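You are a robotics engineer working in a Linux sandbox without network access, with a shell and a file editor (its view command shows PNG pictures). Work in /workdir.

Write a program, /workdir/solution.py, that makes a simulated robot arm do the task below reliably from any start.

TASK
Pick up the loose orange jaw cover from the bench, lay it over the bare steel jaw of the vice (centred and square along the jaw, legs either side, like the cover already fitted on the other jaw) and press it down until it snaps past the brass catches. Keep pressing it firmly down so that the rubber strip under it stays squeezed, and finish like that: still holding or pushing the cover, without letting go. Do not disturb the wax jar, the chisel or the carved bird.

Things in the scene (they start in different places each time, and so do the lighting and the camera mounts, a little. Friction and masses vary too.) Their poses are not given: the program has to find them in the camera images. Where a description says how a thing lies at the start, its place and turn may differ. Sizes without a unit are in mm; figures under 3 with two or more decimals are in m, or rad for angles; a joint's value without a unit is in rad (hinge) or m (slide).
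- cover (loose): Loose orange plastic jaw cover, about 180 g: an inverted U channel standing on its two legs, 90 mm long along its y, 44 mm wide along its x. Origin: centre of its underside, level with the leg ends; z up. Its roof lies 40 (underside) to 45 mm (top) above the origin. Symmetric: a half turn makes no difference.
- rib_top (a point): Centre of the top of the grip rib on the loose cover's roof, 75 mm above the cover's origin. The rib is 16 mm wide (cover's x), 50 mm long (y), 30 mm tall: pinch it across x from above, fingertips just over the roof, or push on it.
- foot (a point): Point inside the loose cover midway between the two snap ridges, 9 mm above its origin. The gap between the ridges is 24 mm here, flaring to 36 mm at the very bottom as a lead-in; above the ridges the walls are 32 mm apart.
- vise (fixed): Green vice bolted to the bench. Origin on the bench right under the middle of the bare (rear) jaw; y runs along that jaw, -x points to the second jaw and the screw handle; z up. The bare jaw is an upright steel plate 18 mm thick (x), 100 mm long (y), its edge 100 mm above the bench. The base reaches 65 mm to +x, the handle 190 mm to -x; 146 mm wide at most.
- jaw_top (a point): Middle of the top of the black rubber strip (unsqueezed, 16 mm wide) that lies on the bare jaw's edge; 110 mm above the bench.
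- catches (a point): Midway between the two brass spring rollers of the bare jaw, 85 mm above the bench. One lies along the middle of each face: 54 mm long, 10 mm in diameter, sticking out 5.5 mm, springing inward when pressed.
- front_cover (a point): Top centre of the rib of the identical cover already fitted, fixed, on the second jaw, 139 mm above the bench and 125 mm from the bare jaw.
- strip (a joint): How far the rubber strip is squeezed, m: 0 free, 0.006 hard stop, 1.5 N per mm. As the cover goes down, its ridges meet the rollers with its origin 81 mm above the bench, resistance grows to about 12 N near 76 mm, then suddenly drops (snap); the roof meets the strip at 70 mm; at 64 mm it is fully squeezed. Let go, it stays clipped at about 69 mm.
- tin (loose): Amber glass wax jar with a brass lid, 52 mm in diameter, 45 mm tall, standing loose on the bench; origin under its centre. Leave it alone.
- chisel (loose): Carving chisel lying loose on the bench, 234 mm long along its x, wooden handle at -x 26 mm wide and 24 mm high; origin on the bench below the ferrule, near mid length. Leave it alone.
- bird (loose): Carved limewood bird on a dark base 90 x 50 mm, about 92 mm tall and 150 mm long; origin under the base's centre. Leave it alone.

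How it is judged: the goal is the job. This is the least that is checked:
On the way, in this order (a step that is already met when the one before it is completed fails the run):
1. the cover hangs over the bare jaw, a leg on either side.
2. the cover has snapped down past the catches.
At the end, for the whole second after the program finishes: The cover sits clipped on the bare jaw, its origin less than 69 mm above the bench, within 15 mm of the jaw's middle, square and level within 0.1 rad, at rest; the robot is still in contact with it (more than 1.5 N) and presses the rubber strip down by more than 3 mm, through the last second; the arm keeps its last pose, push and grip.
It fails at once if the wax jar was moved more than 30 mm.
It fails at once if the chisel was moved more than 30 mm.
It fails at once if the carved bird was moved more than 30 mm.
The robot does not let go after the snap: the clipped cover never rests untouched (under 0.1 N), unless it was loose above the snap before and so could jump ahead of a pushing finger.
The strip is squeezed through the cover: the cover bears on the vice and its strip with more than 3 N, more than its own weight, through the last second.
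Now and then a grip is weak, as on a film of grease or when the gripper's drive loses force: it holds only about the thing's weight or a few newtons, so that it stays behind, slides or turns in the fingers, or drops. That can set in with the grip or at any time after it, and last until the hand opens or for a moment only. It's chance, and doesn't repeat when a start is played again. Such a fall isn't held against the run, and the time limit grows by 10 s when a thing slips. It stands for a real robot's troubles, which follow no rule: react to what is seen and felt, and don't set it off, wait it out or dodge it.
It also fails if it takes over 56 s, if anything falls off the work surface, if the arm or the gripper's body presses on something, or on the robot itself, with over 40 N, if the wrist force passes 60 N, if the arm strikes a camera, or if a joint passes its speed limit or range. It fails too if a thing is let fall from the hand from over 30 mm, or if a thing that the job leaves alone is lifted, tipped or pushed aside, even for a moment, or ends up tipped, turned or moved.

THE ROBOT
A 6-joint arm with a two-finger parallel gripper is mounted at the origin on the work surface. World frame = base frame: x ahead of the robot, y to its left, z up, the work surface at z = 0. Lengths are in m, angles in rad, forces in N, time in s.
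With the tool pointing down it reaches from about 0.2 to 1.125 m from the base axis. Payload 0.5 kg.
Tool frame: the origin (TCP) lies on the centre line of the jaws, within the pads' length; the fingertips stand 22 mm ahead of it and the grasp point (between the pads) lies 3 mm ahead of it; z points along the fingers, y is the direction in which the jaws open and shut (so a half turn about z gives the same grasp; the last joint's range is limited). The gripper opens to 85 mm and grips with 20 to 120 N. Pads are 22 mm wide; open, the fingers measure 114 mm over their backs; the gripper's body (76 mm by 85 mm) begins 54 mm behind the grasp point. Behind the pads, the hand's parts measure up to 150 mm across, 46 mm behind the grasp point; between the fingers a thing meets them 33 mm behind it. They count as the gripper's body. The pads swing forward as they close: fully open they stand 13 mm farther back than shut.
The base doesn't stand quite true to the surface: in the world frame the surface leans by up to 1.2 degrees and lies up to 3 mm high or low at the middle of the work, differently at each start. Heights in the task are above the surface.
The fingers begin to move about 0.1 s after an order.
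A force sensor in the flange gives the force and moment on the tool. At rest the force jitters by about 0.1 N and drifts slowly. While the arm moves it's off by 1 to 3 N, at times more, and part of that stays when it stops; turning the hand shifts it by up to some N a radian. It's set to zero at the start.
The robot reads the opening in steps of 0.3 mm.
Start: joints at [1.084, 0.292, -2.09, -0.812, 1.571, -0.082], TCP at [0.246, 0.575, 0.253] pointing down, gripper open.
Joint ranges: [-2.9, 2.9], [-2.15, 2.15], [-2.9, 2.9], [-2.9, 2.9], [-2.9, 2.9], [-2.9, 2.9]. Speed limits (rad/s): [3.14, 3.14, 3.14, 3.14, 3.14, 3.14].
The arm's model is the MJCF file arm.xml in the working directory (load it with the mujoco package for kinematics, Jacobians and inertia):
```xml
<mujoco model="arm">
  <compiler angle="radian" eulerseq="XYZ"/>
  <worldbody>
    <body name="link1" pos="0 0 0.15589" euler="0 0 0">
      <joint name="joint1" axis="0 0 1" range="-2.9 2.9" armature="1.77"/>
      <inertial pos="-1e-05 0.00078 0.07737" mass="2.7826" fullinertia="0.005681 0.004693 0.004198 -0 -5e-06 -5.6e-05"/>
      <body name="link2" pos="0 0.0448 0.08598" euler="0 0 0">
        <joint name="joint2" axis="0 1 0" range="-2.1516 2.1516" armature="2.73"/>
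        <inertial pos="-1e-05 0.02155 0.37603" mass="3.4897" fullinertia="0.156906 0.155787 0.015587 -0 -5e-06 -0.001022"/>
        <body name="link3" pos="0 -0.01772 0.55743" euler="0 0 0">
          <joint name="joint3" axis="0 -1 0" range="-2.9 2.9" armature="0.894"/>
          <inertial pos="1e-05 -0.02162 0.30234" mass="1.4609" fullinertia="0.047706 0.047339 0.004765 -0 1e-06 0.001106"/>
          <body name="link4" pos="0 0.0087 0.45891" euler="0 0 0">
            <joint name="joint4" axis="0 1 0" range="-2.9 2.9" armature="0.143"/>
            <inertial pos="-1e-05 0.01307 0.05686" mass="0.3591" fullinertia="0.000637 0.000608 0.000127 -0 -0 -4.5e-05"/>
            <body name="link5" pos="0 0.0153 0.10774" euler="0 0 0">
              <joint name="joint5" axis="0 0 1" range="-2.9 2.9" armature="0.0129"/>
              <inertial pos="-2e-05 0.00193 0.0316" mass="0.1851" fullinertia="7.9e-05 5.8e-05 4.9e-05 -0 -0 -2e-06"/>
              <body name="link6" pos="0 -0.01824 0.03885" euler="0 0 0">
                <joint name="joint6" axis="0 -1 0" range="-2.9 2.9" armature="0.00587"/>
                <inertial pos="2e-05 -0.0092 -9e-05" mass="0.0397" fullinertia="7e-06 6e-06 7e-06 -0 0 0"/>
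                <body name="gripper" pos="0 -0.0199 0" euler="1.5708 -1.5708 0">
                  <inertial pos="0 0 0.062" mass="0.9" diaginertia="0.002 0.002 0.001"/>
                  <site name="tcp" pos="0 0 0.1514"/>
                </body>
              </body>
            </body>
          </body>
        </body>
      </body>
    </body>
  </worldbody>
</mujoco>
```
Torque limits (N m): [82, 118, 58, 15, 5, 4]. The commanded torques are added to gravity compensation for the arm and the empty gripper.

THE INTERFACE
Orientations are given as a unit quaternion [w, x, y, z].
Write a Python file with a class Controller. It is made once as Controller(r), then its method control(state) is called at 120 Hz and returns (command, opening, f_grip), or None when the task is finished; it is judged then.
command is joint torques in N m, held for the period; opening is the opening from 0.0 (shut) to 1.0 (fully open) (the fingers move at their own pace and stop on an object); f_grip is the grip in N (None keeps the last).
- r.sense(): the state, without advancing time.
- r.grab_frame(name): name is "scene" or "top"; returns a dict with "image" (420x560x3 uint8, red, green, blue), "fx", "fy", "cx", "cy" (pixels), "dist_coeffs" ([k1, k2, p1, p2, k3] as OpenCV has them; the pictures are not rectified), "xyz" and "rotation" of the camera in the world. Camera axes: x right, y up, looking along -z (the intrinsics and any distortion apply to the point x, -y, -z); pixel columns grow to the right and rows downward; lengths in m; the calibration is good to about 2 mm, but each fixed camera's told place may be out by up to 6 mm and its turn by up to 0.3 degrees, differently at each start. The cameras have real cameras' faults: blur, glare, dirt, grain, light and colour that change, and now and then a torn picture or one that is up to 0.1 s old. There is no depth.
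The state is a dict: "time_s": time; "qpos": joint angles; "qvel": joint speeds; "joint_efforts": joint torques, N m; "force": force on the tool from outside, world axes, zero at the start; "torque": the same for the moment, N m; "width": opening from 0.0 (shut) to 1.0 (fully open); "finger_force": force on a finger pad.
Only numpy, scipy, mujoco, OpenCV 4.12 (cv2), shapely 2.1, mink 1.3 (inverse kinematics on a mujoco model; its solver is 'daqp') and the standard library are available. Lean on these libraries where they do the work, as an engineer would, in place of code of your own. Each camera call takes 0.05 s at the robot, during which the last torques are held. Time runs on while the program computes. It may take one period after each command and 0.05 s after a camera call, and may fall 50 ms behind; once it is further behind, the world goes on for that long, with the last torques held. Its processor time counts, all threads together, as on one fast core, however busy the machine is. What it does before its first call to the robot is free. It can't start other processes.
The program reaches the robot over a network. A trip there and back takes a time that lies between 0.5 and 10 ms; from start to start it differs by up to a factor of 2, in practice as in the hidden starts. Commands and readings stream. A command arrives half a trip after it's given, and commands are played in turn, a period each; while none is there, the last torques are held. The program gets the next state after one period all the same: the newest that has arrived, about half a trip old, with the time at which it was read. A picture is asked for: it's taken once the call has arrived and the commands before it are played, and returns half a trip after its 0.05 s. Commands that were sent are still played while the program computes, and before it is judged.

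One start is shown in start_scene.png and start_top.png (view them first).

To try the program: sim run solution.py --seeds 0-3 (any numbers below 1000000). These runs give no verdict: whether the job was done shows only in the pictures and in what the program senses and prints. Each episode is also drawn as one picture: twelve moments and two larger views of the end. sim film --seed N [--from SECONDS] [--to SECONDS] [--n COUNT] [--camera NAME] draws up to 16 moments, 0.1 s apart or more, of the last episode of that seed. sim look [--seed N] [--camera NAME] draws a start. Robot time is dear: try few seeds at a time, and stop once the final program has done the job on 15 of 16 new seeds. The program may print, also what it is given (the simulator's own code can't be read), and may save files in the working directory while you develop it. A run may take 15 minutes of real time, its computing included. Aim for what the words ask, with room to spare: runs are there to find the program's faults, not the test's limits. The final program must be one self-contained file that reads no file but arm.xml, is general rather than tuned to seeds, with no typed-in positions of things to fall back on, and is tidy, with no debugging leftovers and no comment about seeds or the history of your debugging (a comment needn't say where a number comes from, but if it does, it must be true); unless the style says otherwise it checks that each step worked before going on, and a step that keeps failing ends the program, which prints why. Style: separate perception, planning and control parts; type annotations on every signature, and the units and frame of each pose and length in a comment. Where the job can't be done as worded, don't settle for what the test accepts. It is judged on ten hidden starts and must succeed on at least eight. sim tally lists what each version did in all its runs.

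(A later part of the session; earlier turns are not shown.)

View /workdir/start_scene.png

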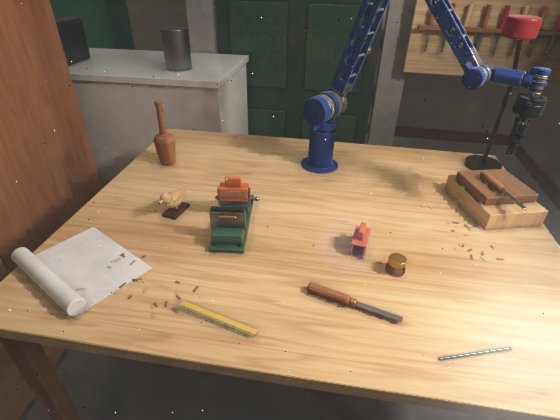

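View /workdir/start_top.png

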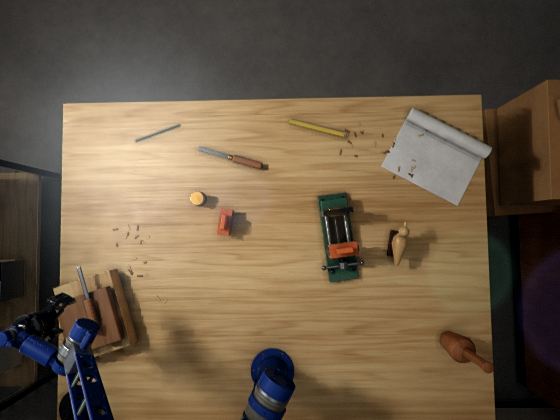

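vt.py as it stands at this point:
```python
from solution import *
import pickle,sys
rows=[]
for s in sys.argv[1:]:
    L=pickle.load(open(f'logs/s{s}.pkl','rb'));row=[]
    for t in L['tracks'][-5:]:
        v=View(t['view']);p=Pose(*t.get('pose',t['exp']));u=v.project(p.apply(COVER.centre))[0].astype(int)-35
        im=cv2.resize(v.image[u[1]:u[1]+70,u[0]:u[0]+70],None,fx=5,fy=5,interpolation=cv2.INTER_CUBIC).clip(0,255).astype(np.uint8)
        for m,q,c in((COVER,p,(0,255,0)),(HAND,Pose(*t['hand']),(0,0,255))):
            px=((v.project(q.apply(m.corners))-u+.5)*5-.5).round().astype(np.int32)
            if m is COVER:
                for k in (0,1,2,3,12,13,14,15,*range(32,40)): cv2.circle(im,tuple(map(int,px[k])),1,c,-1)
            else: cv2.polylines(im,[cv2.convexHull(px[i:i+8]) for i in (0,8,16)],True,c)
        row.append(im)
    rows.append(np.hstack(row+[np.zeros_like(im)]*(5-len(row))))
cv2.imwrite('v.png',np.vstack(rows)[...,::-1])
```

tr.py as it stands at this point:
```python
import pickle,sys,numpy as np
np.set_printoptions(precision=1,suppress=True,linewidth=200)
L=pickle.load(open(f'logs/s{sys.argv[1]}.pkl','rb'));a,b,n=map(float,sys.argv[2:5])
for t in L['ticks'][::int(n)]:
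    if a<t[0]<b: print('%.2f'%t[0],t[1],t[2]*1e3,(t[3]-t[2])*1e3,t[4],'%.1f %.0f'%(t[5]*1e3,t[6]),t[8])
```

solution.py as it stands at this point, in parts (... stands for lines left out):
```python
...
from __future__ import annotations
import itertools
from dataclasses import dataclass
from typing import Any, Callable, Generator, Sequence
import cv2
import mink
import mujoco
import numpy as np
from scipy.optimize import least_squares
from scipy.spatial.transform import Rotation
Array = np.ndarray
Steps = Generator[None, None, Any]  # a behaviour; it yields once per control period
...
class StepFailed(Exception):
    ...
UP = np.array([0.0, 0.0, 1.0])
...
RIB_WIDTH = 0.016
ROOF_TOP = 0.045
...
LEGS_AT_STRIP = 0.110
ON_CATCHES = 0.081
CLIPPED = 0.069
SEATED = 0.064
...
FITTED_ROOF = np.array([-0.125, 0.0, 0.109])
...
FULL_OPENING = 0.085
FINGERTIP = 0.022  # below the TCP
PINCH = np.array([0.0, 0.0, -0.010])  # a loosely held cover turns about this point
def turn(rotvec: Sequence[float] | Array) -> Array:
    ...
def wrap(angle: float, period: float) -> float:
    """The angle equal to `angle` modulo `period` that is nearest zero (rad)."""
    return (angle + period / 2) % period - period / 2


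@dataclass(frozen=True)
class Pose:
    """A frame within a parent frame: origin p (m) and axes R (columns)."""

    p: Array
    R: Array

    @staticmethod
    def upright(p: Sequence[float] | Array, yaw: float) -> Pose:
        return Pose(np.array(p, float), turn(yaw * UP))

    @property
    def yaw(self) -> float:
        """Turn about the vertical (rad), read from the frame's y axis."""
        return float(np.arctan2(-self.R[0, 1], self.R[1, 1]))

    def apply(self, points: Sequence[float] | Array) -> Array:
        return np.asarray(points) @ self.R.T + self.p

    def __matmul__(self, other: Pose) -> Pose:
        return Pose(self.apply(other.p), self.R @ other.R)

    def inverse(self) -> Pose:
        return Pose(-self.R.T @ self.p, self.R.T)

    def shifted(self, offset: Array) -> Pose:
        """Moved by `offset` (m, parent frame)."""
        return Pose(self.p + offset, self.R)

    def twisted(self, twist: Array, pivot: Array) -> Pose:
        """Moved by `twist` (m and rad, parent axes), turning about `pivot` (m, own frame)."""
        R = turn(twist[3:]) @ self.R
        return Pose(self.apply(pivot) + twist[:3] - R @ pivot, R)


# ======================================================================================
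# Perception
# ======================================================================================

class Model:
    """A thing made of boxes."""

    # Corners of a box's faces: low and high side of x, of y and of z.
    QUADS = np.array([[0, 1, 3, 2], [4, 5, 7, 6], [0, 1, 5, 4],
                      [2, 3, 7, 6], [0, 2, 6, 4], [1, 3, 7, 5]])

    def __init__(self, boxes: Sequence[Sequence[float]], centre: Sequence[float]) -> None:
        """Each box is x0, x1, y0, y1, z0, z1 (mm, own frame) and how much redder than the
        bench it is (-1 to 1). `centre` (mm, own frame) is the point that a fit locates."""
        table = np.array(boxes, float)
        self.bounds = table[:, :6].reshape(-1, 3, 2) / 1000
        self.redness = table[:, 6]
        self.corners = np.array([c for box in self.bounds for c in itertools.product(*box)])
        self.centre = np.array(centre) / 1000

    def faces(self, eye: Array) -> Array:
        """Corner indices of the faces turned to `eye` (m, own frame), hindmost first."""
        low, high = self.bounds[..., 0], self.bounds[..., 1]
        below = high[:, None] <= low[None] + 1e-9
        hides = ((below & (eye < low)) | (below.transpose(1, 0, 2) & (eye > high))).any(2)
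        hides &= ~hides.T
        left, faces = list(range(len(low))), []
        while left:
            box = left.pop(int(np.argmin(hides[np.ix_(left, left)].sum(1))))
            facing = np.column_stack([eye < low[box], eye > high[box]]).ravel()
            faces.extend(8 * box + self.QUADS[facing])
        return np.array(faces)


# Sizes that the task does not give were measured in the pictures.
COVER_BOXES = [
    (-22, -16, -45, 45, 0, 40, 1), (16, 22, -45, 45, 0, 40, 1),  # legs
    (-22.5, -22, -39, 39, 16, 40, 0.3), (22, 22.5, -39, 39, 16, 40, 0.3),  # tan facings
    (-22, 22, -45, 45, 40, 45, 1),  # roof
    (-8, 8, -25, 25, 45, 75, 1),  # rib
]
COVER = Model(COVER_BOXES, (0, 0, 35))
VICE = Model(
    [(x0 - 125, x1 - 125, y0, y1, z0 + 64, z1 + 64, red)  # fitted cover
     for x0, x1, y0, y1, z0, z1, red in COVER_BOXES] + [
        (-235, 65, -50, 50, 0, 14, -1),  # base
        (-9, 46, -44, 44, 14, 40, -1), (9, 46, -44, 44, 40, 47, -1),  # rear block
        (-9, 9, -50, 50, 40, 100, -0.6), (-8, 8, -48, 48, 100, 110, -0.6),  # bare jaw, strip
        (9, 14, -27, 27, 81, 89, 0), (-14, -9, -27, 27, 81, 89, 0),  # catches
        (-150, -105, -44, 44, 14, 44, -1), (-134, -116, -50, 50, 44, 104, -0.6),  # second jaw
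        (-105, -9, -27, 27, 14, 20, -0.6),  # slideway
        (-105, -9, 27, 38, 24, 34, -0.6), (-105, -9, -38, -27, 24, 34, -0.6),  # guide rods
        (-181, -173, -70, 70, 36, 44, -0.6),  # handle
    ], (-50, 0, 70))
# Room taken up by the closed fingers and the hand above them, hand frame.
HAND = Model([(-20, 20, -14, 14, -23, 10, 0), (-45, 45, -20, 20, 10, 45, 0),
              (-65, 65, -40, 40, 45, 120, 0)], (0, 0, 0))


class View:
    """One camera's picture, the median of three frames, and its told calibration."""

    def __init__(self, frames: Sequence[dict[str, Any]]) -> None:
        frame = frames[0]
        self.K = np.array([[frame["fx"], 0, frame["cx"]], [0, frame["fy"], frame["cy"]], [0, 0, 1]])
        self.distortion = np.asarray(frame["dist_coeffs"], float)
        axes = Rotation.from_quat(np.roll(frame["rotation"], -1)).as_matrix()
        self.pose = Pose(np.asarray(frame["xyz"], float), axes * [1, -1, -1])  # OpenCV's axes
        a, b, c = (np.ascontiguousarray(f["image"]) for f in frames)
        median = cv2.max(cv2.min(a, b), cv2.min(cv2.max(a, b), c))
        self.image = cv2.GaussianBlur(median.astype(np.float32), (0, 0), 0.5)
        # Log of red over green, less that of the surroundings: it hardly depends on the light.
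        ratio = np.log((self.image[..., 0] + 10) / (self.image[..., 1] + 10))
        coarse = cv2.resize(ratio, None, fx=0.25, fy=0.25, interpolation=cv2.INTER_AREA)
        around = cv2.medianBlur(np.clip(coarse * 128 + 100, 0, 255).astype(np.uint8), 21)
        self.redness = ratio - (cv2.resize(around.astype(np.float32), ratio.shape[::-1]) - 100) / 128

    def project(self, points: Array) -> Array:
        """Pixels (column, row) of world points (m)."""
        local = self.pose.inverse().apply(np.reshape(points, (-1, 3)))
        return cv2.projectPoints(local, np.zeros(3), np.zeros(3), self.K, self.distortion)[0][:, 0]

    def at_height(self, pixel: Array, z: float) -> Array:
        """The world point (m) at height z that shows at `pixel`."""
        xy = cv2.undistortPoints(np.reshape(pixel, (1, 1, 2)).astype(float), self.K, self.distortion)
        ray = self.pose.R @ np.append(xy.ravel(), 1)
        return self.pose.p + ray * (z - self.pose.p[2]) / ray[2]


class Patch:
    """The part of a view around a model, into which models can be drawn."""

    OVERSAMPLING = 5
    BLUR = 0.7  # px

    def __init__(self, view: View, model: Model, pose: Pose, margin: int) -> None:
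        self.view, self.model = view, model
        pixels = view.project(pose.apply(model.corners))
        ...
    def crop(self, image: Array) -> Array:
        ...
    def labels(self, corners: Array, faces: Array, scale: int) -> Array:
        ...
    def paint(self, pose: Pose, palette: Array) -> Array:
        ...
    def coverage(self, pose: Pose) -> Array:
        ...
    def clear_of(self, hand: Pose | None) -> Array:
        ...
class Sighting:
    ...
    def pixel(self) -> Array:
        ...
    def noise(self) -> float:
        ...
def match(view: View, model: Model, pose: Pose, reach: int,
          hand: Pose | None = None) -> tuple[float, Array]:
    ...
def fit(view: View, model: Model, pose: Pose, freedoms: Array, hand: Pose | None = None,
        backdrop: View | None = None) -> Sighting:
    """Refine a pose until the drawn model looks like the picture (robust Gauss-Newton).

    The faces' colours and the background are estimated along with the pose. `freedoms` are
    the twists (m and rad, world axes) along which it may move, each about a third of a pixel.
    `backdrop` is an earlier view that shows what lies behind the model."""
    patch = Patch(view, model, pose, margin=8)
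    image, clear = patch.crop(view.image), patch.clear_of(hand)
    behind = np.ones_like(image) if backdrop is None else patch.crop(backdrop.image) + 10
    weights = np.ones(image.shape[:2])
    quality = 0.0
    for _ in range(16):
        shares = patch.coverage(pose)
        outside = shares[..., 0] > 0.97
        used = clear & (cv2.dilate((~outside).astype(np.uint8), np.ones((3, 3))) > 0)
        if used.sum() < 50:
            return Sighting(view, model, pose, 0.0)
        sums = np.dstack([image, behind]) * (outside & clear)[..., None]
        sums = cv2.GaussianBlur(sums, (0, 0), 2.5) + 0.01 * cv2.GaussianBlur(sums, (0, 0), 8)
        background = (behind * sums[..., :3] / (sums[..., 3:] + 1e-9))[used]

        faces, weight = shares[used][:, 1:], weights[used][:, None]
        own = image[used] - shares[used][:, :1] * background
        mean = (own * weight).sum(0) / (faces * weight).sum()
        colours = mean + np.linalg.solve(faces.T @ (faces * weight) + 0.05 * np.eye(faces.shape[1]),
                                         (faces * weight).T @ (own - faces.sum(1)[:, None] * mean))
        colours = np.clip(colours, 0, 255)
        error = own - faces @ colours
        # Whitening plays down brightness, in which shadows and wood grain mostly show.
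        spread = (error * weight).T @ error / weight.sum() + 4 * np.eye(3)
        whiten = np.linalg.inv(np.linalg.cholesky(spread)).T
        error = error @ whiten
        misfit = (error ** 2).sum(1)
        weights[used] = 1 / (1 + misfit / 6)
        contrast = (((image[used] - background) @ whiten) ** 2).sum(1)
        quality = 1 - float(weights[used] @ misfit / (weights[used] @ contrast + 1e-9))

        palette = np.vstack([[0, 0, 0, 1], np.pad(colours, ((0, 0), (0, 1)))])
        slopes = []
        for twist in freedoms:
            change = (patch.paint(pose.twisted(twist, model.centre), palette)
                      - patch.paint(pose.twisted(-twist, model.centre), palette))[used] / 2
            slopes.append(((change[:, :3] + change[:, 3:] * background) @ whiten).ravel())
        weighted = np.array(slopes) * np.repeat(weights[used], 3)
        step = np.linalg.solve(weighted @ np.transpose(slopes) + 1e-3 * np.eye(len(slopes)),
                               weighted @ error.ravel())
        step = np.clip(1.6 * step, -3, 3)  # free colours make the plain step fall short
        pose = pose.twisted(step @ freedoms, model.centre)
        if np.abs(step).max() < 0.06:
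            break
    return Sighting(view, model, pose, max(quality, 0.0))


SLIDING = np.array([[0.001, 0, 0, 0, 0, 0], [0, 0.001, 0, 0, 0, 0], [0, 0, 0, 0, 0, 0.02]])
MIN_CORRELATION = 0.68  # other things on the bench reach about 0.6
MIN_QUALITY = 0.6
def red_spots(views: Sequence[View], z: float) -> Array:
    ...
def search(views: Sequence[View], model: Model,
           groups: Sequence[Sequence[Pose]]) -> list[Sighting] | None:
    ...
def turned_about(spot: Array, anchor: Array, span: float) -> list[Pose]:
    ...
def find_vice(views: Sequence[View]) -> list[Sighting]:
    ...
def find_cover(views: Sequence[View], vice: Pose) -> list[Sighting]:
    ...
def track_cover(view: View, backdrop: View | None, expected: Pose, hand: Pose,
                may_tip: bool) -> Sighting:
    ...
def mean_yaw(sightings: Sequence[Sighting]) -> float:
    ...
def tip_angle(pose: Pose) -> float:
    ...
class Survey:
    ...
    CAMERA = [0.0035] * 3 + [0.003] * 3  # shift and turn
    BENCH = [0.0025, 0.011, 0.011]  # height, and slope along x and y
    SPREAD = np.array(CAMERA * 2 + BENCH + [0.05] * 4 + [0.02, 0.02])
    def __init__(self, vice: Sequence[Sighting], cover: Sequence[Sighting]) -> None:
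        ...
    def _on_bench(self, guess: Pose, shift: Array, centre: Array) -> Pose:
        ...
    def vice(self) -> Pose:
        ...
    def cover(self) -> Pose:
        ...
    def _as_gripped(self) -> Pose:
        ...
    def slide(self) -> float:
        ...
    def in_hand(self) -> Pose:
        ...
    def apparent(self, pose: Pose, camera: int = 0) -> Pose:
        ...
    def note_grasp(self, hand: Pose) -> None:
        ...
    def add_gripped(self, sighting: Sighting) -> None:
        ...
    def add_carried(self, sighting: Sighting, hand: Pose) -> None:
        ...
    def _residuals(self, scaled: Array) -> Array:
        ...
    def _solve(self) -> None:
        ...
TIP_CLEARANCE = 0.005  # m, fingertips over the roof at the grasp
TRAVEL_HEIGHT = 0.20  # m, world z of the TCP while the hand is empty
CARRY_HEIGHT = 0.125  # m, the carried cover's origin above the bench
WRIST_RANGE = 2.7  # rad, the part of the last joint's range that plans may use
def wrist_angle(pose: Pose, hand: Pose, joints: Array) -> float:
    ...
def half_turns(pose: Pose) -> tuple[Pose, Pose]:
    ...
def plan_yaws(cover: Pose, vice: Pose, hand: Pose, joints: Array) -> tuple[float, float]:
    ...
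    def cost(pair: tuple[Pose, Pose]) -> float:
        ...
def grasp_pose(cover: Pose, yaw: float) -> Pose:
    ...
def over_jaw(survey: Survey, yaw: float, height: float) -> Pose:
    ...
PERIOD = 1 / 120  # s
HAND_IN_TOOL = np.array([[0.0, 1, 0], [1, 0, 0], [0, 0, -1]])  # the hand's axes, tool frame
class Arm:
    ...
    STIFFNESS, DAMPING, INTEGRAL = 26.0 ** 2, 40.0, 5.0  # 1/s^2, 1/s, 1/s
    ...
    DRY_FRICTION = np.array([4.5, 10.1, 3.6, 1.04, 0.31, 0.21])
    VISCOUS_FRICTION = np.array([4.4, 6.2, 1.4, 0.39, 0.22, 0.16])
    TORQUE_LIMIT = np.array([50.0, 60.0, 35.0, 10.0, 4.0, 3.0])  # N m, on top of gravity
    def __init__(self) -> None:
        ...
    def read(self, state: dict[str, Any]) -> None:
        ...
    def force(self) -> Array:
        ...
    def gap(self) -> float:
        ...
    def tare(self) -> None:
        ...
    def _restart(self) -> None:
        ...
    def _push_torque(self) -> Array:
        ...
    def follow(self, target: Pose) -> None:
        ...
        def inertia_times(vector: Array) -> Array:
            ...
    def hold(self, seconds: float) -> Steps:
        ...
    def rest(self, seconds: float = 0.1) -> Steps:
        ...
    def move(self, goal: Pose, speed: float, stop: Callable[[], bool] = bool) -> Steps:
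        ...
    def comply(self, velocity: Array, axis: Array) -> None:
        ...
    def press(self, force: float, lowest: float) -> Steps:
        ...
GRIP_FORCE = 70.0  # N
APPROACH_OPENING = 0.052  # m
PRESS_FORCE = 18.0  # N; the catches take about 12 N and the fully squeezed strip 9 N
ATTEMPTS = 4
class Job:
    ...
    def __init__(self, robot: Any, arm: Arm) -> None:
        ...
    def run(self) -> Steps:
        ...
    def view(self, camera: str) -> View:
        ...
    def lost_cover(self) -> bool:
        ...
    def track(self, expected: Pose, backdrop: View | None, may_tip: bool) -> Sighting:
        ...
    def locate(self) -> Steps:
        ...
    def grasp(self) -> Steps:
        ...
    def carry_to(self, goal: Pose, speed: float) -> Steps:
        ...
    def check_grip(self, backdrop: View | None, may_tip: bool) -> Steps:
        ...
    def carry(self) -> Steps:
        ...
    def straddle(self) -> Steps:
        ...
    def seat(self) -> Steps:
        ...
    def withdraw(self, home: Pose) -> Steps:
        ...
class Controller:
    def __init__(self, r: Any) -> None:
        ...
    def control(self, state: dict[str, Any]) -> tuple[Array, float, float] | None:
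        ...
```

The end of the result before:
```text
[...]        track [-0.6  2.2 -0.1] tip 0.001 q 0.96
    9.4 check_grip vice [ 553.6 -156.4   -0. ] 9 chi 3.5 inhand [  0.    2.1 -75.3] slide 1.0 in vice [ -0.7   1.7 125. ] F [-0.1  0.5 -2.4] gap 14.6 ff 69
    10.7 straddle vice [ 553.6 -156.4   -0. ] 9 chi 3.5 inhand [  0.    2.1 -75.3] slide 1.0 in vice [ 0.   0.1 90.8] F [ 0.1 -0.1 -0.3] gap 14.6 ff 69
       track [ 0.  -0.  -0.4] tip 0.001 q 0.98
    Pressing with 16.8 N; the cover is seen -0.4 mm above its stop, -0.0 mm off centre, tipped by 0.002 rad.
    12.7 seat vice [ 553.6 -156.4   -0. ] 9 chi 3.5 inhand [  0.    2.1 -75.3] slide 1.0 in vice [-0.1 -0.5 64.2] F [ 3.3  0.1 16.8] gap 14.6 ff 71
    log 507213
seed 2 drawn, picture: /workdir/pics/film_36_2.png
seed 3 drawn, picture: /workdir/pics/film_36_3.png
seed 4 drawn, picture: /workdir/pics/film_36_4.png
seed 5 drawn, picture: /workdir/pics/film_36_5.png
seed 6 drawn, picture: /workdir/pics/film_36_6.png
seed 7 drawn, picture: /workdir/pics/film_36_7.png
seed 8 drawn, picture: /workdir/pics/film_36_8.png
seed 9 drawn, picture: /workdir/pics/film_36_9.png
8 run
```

```bash
cd /workdir; python vt.py 3 5 6 7 8; python tr.py 3 5.0 7.6 6; python tr.py 7 11.3 15 10
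```

View /workdir/v.png

```text
5.05 grasp [644.  202.2  71.6] [-0.1 -0.1 -0.2] [-0.2  0.3  0.3] 30.1 0 [-3.5  7.5 -3.6 -0.8 -0.   0.2]
5.10 grasp [644.  202.3  71.6] [-0.1 -0.1 -0.2] [-0.1  0.1  0.4] 22.7 0 [-3.4  7.6 -3.7 -0.8 -0.1  0.2]
5.15 grasp [644.1 202.3  71.8] [-0.2 -0.2 -0.3] [-0.5  0.5  2.7] 15.4 28 [-3.8  5.9 -4.3 -0.1 -0.1  0.2]
5.20 grasp [644.2 202.3  71.9] [-0.3 -0.1 -0.2] [-1.2 -0.5  5.4] 14.6 71 [-3.4 -4.2 -4.2  0.6 -0.1  0.2]
5.25 grasp [644.2 202.3  71.9] [-0.3 -0.1  0.2] [-1.4 -0.4  5.8] 14.6 71 [-3.3 -7.2 -4.2  0.7 -0.1  0.2]
5.30 grasp [644.2 202.3  71.9] [-0.3 -0.1  0.6] [-1.3 -0.5  5.7] 14.6 71 [-3.4 -8.4 -4.1  0.8 -0.1  0.2]
5.35 grasp [644.1 202.3  71.9] [-0.3 -0.1  0.7] [-0.3 -0.   2.7] 14.6 70 [-3.5 -8.7 -3.9  0.7 -0.1  0.2]
5.40 grasp [644.1 202.3  71.9] [-0.3 -0.1  0.7] [-0.3 -0.1  2.2] 14.6 70 [ -3.4 -10.6  -3.8   0.7  -0.1   0.2]
5.45 grasp [644.1 202.3  72. ] [-0.3 -0.1  0.7] [-0.3  0.1  2.3] 14.6 70 [ -3.5 -10.4  -4.    0.8  -0.1   0.2]
5.50 grasp [644.1 202.3  72. ] [-0.2 -0.1  0.7] [ 0.   0.3 -0.5] 14.6 70 [ -3.8 -11.2  -3.6   0.8  -0.1   0.2]
5.55 grasp [644.  202.3  72.1] [-0.2 -0.1  0.6] [ 0.2  0.3 -1.6] 14.6 70 [ -3.7 -11.8  -3.3   0.8  -0.1   0.2]
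5.60 grasp [644.  202.3  72.1] [-0.1 -0.1  0.6] [ 0.   0.2 -2.1] 14.6 70 [-0.  0. -0.  0. -0. -0.]
5.65 grasp [644.  202.3  72.1] [-0.1 -0.1  0.6] [ 0.2  0.2 -2.2] 14.6 70 [-0.  0. -0.  0. -0. -0.]
5.91 grasp [644.  202.3  72.1] [-0. -0. -0.] [-0.   0.3 -1.8] 14.6 70 [-0.  0. -0.  0. -0. -0.]
5.96 grasp [644.  202.3  72.1] [-0.  0.  0.] [ 0.1  0.4 -1.2] 14.6 70 [ 0.  -5.9  0.3  0.5  0.   0. ]
6.01 grasp [643.8 202.2  72.3] [0.2 0.1 1. ] [-0.   0.4 -2.7] 15.7 20 [  0.3 -22.7   3.5   0.9   0.    0. ]
6.06 grasp [643.8 202.2  75.3] [0.2 0.1 1.3] [-0.1  0.1 -2.2] 15.7 16 [  0.1 -17.8   4.4   1.    0.    0. ]
6.11 grasp [643.6 202.2  80. ] [0.4 0.1 1.2] [-0.1  0.  -2.3] 14.3 74 [ -0.  -11.    4.4   0.7   0.    0. ]
6.16 grasp [643.6 202.2  84.2] [0.4 0.1 0.9] [ 0.1 -0.1 -2. ] 14.3 74 [ 0.  -4.9  3.1  0.7  0.   0. ]
6.21 grasp [643.7 202.2  86.3] [0.3 0.1 0.6] [ 0.3 -0.2 -1.2] 14.3 74 [-0.1 -5.2  2.7  0.7  0.   0. ]
6.26 check_grip [643.5 202.2  86.3] [0.5 0.1 0.8] [ 0.1 -0.  -2.3] 14.3 74 [  0.2 -10.9   3.6   0.3   0.    0. ]
6.31 check_grip [643.7 202.2  86.4] [0.3 0.1 0.7] [ 0.4  0.1 -2.2] 14.3 74 [  0.2 -12.2   3.3   0.4   0.   -0. ]
6.36 check_grip [643.5 202.2  86.3] [0.5 0.1 0.8] [ 0.1  0.  -2.8] 14.3 74 [  0.1 -13.2   4.2   0.2   0.    0. ]
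6.41 check_grip [643.6 202.2  86.4] [0.4 0.1 0.8] [ 0.6  0.2 -2.4] 14.3 74 [-0.  0. -0.  0. -0.  0.]
6.46 check_grip [643.6 202.2  86.4] [0.4 0.1 0.7] [ 0.3  0.1 -2.5] 14.3 74 [-0.  0. -0.  0. -0.  0.]
6.79 check_grip [643.6 202.2  86.4] [-0.  0. -0.] [ 0.3  0.3 -2.2] 14.3 74 [-0.  0. -0.  0. -0.  0.]
6.84 check_grip [643.6 202.2  86.3] [-0.  0. -0.] [ 0.2  0.2 -2.1] 14.3 74 [ 0.   9.5 -0.4 -0.7  0.   0. ]
6.89 check_grip [643.7 202.2  85.5] [-0.1 -0.  -0.8] [ 0.5  0.3 -0.6] 14.3 74 [-0.2 21.4 -3.8 -1.4  0.   0. ]
6.94 check_grip [643.4 202.2  81.1] [ 0.4  0.1 -0.2] [ 0.2  0.1 -1.7] 14.3 74 [-0.1  6.9 -2.  -1.5  0.   0. ]
6.99 check_grip [644.2 202.3  78.5] [-0.2  0.  -0.6] [-3.  -1.1  6. ] 14.3 75 [ 0.7  8.5 -3.6 -0.1  0.   0. ]
7.04 check_grip [644.7 202.5  78.6] [-0.7 -0.2 -1.2] [-0.9 -0.   2.8] 14.3 75 [-0.  0. -0.  0. -0. -0.]
7.09 check_grip [644.7 202.5  78.6] [-0.7 -0.2 -1.2] [-0.6  0.1  1.9] 14.3 75 [-0.  0. -0.  0. -0. -0.]
7.14 check_grip [644.8 202.5  78.6] [-0.8 -0.2 -1.2] [-0.8  0.3  1.6] 14.3 75 [-0.  0. -0.  0. -0. -0.]
7.19 check_grip [644.7 202.4  78.6] [-0.7 -0.1 -1.2] [-0.5 -0.2 -0.1] 20.0 0 [-0.  0. -0.  0. -0. -0.]
7.24 check_grip [644.7 202.4  78.5] [-0.6 -0.1 -1.1] [ 0.2 -0.2  0.2] 27.3 0 [-0.  0. -0.  0. -0. -0.]
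7.29 check_grip [644.8 202.4  78.6] [-0.7 -0.1 -1.2] [ 0.1 -0.2  0.3] 34.9 0 [-0.  0. -0.  0. -0. -0.]
7.34 check_grip [644.7 202.5  78.6] [-0.7 -0.2 -1.2] [-0.1 -0.2  0. ] 42.2 0 [-0.  0. -0.  0. -0. -0.]
7.39 check_grip [644.7 202.4  78.6] [-0.7 -0.1 -1.1] [-0.1 -0.1  0.2] 49.8 0 [-0.  0. -0.  0. -0. -0.]
7.44 check_grip [644.8 202.4  78.6] [-0.8 -0.1 -1.2] [-0.   0.1  0.1] 52.0 0 [-0.  0. -0.  0. -0. -0.]
7.49 check_grip [644.7 202.4  78.6] [-0.7 -0.1 -1.2] [-0.2 -0.2 -0.2] 52.0 0 [-0.  0. -0.  0. -0. -0.]
7.54 check_grip [644.7 202.4  78.6] [0. 0. 0.] [ 0.  -0.1 -0. ] 52.0 0 [-0.2 -0.3 -0.1  0.1 -0.   0. ]
7.59 check_grip [644.7 202.4  78.6] [-0.   0.   0.3] [ 0.1 -0.2 -0.3] 52.0 0 [  0.1 -15.8   1.5   1.1   0.   -0. ]
11.38 seat [633.2 -43.1 138.6] [-0.   0.1 -0.7] [ 0.1 -0.3  1.5] 14.9 70 [ 4.8 12.  -3.4 -1.   0.2  0.1]
11.46 seat [633.2 -43.1 136.3] [-0.1  0.  -0.8] [-0.8 -0.4  4.3] 14.9 71 [ 4.7 12.9 -3.8 -0.7  0.1  0.1]
11.54 seat [633.3 -43.1 134. ] [-0.1  0.  -0.7] [-1.4 -0.3  7.3] 14.9 72 [ 4.7 14.4 -4.5 -0.3  0.1  0.2]
11.62 seat [633.4 -43.1 133.3] [-0.5  0.  -1.3] [-4.6 -1.1 19.5] 14.9 74 [ 5.  22.2 -6.9  1.7  0.   0.1]
11.71 seat [633.4 -43.1 133.3] [-0.6  0.1 -1.1] [-2.  -1.3 20.9] 14.9 74 [ 5.1 21.2 -7.5  3.6  0.   0.1]
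11.79 seat [633.4 -43.1 133.3] [-0.6  0.1 -0.7] [-0.1 -1.6 21.5] 14.9 74 [ 5.1 10.9 -7.4  3.9  0.   0.1]
11.88 seat [633.4 -43.1 133.3] [-0.5  0.1 -0.1] [-0.1 -1.6 21.6] 14.9 74 [ 5.2  6.2 -6.4  4.2  0.   0.1]
11.96 seat [633.3 -43.  133.3] [-0.5  0.   0.6] [ 1.  -1.7 22.2] 14.9 74 [ 5.2  0.8 -5.7  4.3  0.   0.1]
12.04 seat [633.3 -43.1 133.4] [-0.3  0.   0.9] [ 3.5 -1.9 17.4] 14.9 74 [ 5.3  0.8 -5.   4.   0.   0.1]
12.12 seat [633.3 -43.1 133.4] [-0.1 -0.   0.9] [ 3.1 -2.  18.2] 14.9 74 [ 5.1 -1.3 -4.8  4.1  0.   0.1]
12.21 seat [633.4 -43.1 133.4] [ 0.2 -0.   0.8] [ 3.2 -2.  16.1] 14.9 73 [ 5.2  4.6 -4.5  3.3  0.   0.1]
12.29 seat [633.4 -43.1 133.4] [ 0.3 -0.1  0.5] [ 2.8 -2.  15.8] 14.9 73 [ 5.  12.4 -3.3  2.5  0.   0.1]
12.38 seat [633.4 -43.1 133.4] [ 0.4 -0.1  0.1] [ 1.9 -1.8 15.7] 14.9 73 [ 4.9 16.4 -4.1  2.   0.   0.1]
12.46 seat [633.4 -43.1 133.4] [ 0.4 -0.1 -0.3] [ 1.8 -1.8 15.7] 14.9 73 [ 4.9 19.7 -4.4  1.9  0.   0.1]
12.54 seat [633.4 -43.  133.4] [ 0.4 -0.1 -0.6] [ 1.2 -1.7 17.1] 14.9 74 [ 4.8 20.4 -5.1  1.7  0.   0.1]
12.62 seat [633.4 -43.1 133.3] [ 0.4 -0.1 -0.4] [-0.2 -1.3 20.9] 14.9 74 [ 4.9 18.  -4.7  2.3  0.   0.1]
12.71 seat [633.5 -43.1 133.3] [ 0.4 -0.1 -0. ] [-0.4 -1.3 21.1] 14.9 74 [ 5.1  7.5 -3.7  3.4  0.   0.1]
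12.79 seat [633.5 -43.1 133.3] [ 0.4 -0.1  0.5] [-1.  -1.3 20.8] 14.9 74 [ 5.1  2.8 -3.2  3.7  0.   0.1]
12.88 seat [633.4 -43.1 133.4] [ 0.4 -0.1  0.9] [-0.6 -1.2 19.6] 14.9 74 [ 5.   1.4 -3.3  3.4  0.   0.1]
12.96 seat [633.4 -43.1 133.4] [ 0.4 -0.1  0.9] [ 1.5 -1.5 16.2] 14.9 73 [ 5.1  2.3 -3.6  2.   0.   0.1]
13.04 seat [633.4 -43.1 133.4] [ 0.4 -0.1  0.7] [ 1.5 -1.4 16.1] 14.9 73 [ 5.1  8.2 -3.7  1.5  0.   0.1]
13.12 seat [633.4 -43.1 133.4] [ 0.4 -0.1  0.4] [ 1.4 -1.5 16. ] 14.9 73 [ 5.  13.4 -3.9  1.3  0.   0.1]
13.21 seat [633.4 -43.1 133.4] [ 0.4 -0.1  0. ] [ 1.1 -1.5 15.9] 14.9 73 [ 4.8 17.1 -4.   1.3 -0.   0.1]
13.29 seat [633.4 -43.1 133.5] [ 0.4 -0.1 -0.3] [ 0.3 -1.4 15.5] 14.9 73 [ 5.  20.9 -4.5  1.1  0.   0.1]
13.38 seat [633.5 -43.1 133.3] [ 0.3 -0.1 -0.5] [-3.  -1.1 19.9] 14.9 74 [ 4.9 19.7 -5.8  1.3 -0.   0.1]
13.46 seat [633.5 -43.1 133.3] [ 0.1 -0.1 -0.2] [-3.6 -1.  20.5] 14.9 74 [ 4.7  7.5 -7.5  1.5 -0.   0.1]
13.54 seat [633.5 -43.1 133.3] [-0.1 -0.   0.2] [-3.6 -1.1 20.6] 14.9 74 [ 5.3  2.  -8.2  1.7  0.   0.2]
13.62 seat [633.5 -43.1 133.4] [-0.3 -0.   0.6] [-2.2 -0.9 19.8] 14.9 74 [ 5.   1.1 -7.3  2.6 -0.   0.2]
13.71 seat [633.4 -43.1 133.4] [-0.2  0.   0.6] [-0.8 -1.2 16.3] 14.9 74 [ 5.   2.3 -7.8  1.3 -0.   0.2]
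13.79 seat [633.4 -43.1 133.4] [-0.2 -0.   0.3] [-0.7 -1.3 16. ] 14.9 74 [ 5.   7.8 -8.1  1.  -0.   0.2]
13.88 seat [633.4 -43.1 133.4] [-0.2 -0.   0. ] [-0.7 -1.3 16. ] 14.9 74 [ 5.  13.5 -7.8  1.  -0.   0.2]
13.96 seat [633.4 -43.1 133.4] [-0.2  0.  -0.4] [-0.7 -1.4 15.1] 14.9 73 [ 5.1 17.8 -7.3  1.  -0.   0.2]
14.04 seat [633.4 -43.  133.4] [-0.2 -0.  -0.9] [-0.7 -1.2 14.9] 14.9 73 [ 4.9 20.3 -7.4  0.9 -0.   0.2]
14.12 seat [633.4 -43.1 133.3] [-0.3  0.  -0.9] [-2.5 -1.  20.7] 14.9 74 [ 5.  19.9 -7.6  2.5 -0.   0.2]
14.21 seat [633.4 -43.1 133.3] [-0.3  0.  -0.5] [-2.  -1.3 21.2] 14.9 74 [ 4.9  7.8 -6.5  3.2 -0.   0.2]
14.29 seat [633.4 -43.  133.3] [-0.3 -0.  -0. ] [-2.1 -1.1 21.1] 14.9 74 [ 5.1  2.8 -5.6  3.3 -0.   0.2]
14.38 seat [633.4 -43.1 133.4] [-0.3  0.   0.4] [-1.3 -1.4 19.2] 14.9 74 [ 5.2  1.5 -4.9  3.5 -0.   0.2]
14.46 seat [633.4 -43.1 133.4] [-0.2  0.   0.5] [ 1.  -1.5 16.5] 14.9 74 [ 5.3  2.1 -5.7  3.3 -0.   0.2]
14.54 seat [633.3 -43.1 133.4] [-0.2  0.   0.3] [ 1.  -1.5 16.4] 14.9 74 [ 5.2  6.  -6.   3.2 -0.   0.2]
14.62 seat [633.3 -43.1 133.4] [-0.2  0.   0. ] [ 1.1 -1.6 16.6] 14.9 74 [ 5.  10.3 -6.1  3.1 -0.   0.2]
14.71 seat [633.3 -43.1 133.4] [-0.2  0.   0. ] [ 0.9 -1.8 16.5] 14.9 74 [ 0.  10.5 -6.   2.4 -0.   0. ]
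14.79 seat [633.3 -43.1 133.4] [-0.2  0.   0. ] [ 1.  -1.6 16.6] 14.9 74 [ 0.  10.5 -6.   2.4 -0.   0. ]
```

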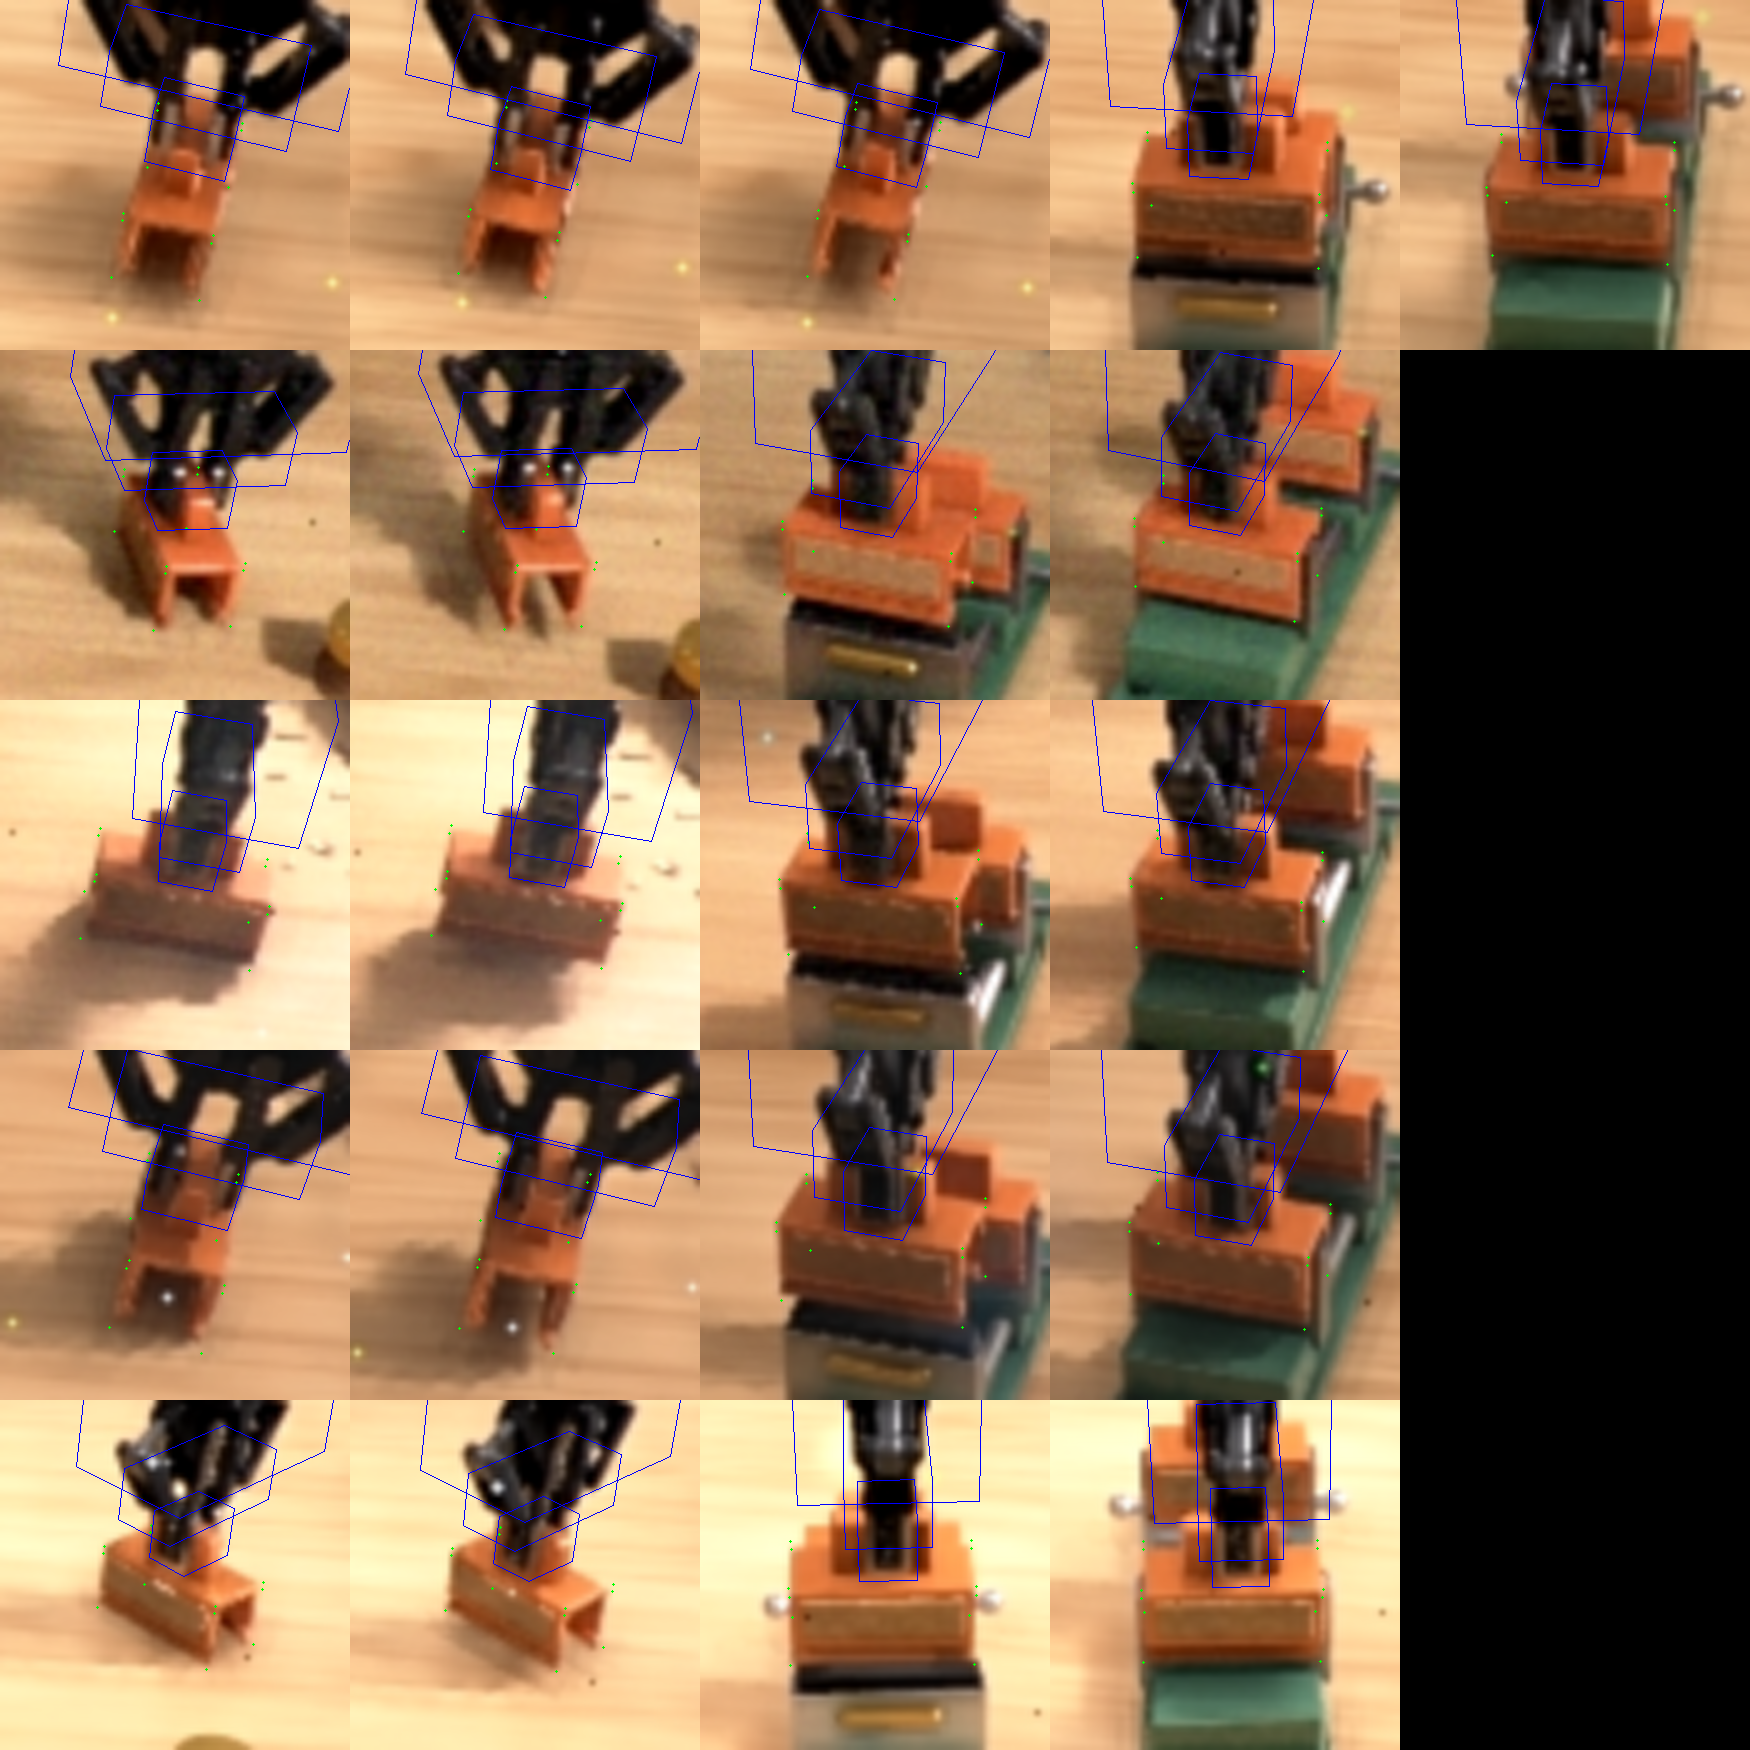

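```bash
cd /workdir; cat > t5.py <<'E'
import pickle,numpy as np,sys
from multiprocessing import Pool
np.set_printoptions(precision=1,suppress=True,linewidth=200)
src=open('solution.py').read()
G=lambda g:("median.astype(np.float32), (0, 0), 0.5)","median.astype(np.float32), (0, 0), 0.5); self.lin=cv2.GaussianBlur(255*(median.astype(np.float32)/255)**%f,(0,0),.5)"%g)
L1=("patch.crop(view.image)","patch.crop(view.lin)");L2=("patch.crop(backdrop.image)","patch.crop(backdrop.lin)")
RID=("    (-22, 22, -45, 45, 40, 45, 1),  # roof","    (-22, 22, -45, 45, 40, 45, 1),(-16,-12,-45,45,6,13,1),(12,16,-45,45,6,13,1),")
VAR={'base':[],'gam':[G(2),L1,L2],'bg1.5':[("(0, 0), 2.5)","(0, 0), 1.5)")],'blur.55':[("BLUR = 0.7","BLUR = 0.55")],'blur.9':[("BLUR = 0.7","BLUR = 0.9")],'ridge':[RID],
'prior':[("0.05 * np.eye(faces","1.0 * np.eye(faces")],'gam+r':[G(2),L1,L2,RID],'rob':[("misfit / 6","misfit / 2")],'ss8':[("OVERSAMPLING = 5","OVERSAMPLING = 10")]}
def run(k):
    s=src
    for a,b in VAR[k]: assert a in s; s=s.replace(a,b)
    import types;S=types.ModuleType('S'+k);sys.modules[S.__name__]=S;exec(s,S.__dict__)
    out=[]
    for seed in range(10):
        L=pickle.load(open(f'logs/s{seed}.pkl','rb'));bd=S.View(L['views'][0]);T=L['tracks'][-4:] if seed else L['tracks'][:4]
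        r=[]
        for t in T:
            h=S.Pose(*t['hand']);x=S.track_cover(S.View(t['view']),bd if t['backdrop'] else None,S.Pose(*t['exp']),h,t['may_tip']);r.append(((h.inverse()@x.pose),x))
        v=S.find_vice([bd,S.View(L['views'][1])])[0]
        fin=r[3][1];c=v.pose.apply([0,0,.099]);pe=v.view.project(c)[0]
        out.append([(r[1][0].p-r[0][0].p)[2]*1e3,(r[3][0].p-r[2][0].p)[2]*1e3,*((fin.pixel-pe)*2.6),S.tip_angle(r[2][0])*100,S.tip_angle(r[3][0])*100,fin.quality*100])
    o=np.array(out);return k,o.mean(0),o.std(0),abs(o).max(0)
with Pool(4) as p:
    for r in p.map(run,VAR):print(*r)
E
OMP_NUM_THREADS=1 python t5.py; python tr.py 3 5.97 6.12 1
```

```text
base [ 0.2  0.  -0.1 -0.8 -0.3 -0.7 96.4] [2.4 1.1 0.9 0.9 2.4 1.5 1.3] [ 5.2  2.   2.4  2.2  4.1  3.4 99.2]
gam [ 0.6 -0.5 -0.2 -0.4 -0.3 -1.1 94. ] [3.4 1.4 0.8 0.8 2.8 1.6 2.2] [ 9.5  3.2  1.7  1.5  5.1  4.8 98.6]
bg1.5 [-0.2 -0.1 -0.2 -0.8 -0.2 -0.6 96.6] [1.9 1.1 0.9 0.9 2.4 1.6 1.3] [ 3.6  1.6  2.4  2.2  4.4  3.2 99.2]
blur.55 [-0.1  0.1 -0.1 -0.8  0.1 -0.7 95.9] [2.2 1.1 0.8 0.9 2.2 1.6 1.5] [ 3.8  2.1  2.1  2.   4.   3.3 99. ]
blur.9 [ 0.4 -0.  -0.  -0.8 -0.1 -0.6 97. ] [2.8 1.1 0.9 1.  2.1 1.5 1.1] [ 6.7  2.3  2.5  2.3  3.6  3.4 99.3]
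ridge [ 0.5  0.1 -0.1 -0.8 -0.  -0.6 96.5] [2.8 1.1 0.9 0.9 2.1 1.5 1.3] [ 7.3  1.9  2.4  2.2  3.2  3.4 99.2]
prior [ 2.8 -0.   0.1 -0.8 -0.2 -0.2 96.3] [7.7 1.1 1.1 0.9 2.1 1.5 1.5] [25.1  1.6  3.   2.3  4.2  2.8 99. ]
gam+r [ 0.8 -0.5 -0.3 -0.4 -0.3 -1.4 94.2] [4.1 1.3 0.8 0.8 2.6 1.7 2. ] [12.3  3.1  1.6  1.6  4.8  4.8 98.6]
rob [ 2.1 -0.  -0.  -0.9  0.5 -0.4 97.6] [7.8 1.1 0.8 0.9 2.2 1.8 1. ] [25.1  1.6  2.   2.2  4.2  3.5 99.5]
ss8 [ 0.2  0.1 -0.1 -0.8 -0.5 -0.6 96.5] [2.5 1.2 0.9 0.9 2.1 1.5 1.4] [ 5.7  2.3  2.2  2.2  4.   3.4 99.2]
5.97 grasp [644.  202.3  72.2] [-0.   0.   0.1] [ 0.2  0.6 -1.4] 15.2 53 [  0.1 -15.8   1.1   0.9   0.    0. ]
5.98 grasp [644.  202.3  72.1] [0.  0.  0.3] [ 0.2  0.6 -1.5] 15.4 34 [  0.1 -17.9   1.5   1.    0.    0. ]
5.99 grasp [644.  202.3  72.1] [0.1 0.  0.5] [ 0.2  0.6 -1.9] 15.4 32 [  0.3 -20.1   2.1   1.    0.   -0. ]
6.00 grasp [643.9 202.2  72.2] [0.1 0.1 0.8] [ 0.1  0.6 -2.3] 15.4 25 [  0.4 -22.    3.    0.9   0.   -0. ]
6.01 grasp [643.8 202.2  72.3] [0.2 0.1 1. ] [-0.   0.4 -2.7] 15.7 20 [  0.3 -22.7   3.5   0.9   0.    0. ]
6.02 grasp [643.8 202.2  72.6] [0.2 0.1 1.1] [-0.1  0.4 -3. ] 15.7 19 [  0.4 -22.6   3.9   0.9   0.    0. ]
6.03 grasp [643.7 202.2  73. ] [0.3 0.1 1.2] [-0.2  0.3 -3. ] 15.7 19 [  0.4 -22.3   4.2   0.9   0.   -0. ]
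6.03 grasp [643.8 202.2  73.5] [0.2 0.1 1.2] [-0.2  0.3 -2.9] 15.7 18 [  0.1 -21.4   4.1   0.9   0.    0. ]
6.04 grasp [643.8 202.2  74. ] [0.2 0.1 1.3] [-0.1  0.2 -2.7] 15.7 17 [  0.3 -20.4   4.2   1.    0.   -0. ]
6.05 grasp [643.8 202.2  74.6] [0.2 0.1 1.3] [-0.1  0.2 -2.5] 15.7 17 [  0.4 -19.1   4.3   1.    0.    0. ]
6.06 grasp [643.8 202.2  75.3] [0.2 0.1 1.3] [-0.1  0.1 -2.2] 15.7 16 [  0.1 -17.8   4.4   1.    0.    0. ]
6.07 grasp [643.8 202.2  76.1] [0.3 0.1 1.3] [-0.1  0.  -2.2] 15.7 16 [  0.4 -16.2   4.6   1.    0.    0. ]
6.08 grasp [643.7 202.2  76.8] [0.3 0.1 1.2] [-0.1 -0.1 -2.1] 15.7 16 [  0.2 -15.3   4.6   1.    0.    0. ]
6.08 grasp [643.7 202.2  77.6] [0.3 0.1 1.2] [-0.1 -0.  -2.2] 15.7 15 [ -0.1 -13.9   4.7   1.    0.    0. ]
6.09 grasp [643.7 202.2  78.4] [0.3 0.1 1.2] [-0.1  0.  -2.1] 15.7 15 [  0.1 -12.6   4.2   1.    0.    0. ]
6.10 grasp [643.7 202.2  79.3] [0.4 0.1 1.2] [-0.   0.  -2.4] 14.3 59 [  0.1 -11.3   4.1   0.9   0.    0. ]
6.11 grasp [643.6 202.2  80. ] [0.4 0.1 1.2] [-0.1  0.  -2.3] 14.3 74 [ -0.  -11.    4.4   0.7   0.    0. ]
6.12 grasp [643.6 202.2  80.8] [0.4 0.1 1.2] [-0.1 -0.  -2.3] 14.3 74 [-0.  -9.9  4.3  0.7  0.   0. ]
```

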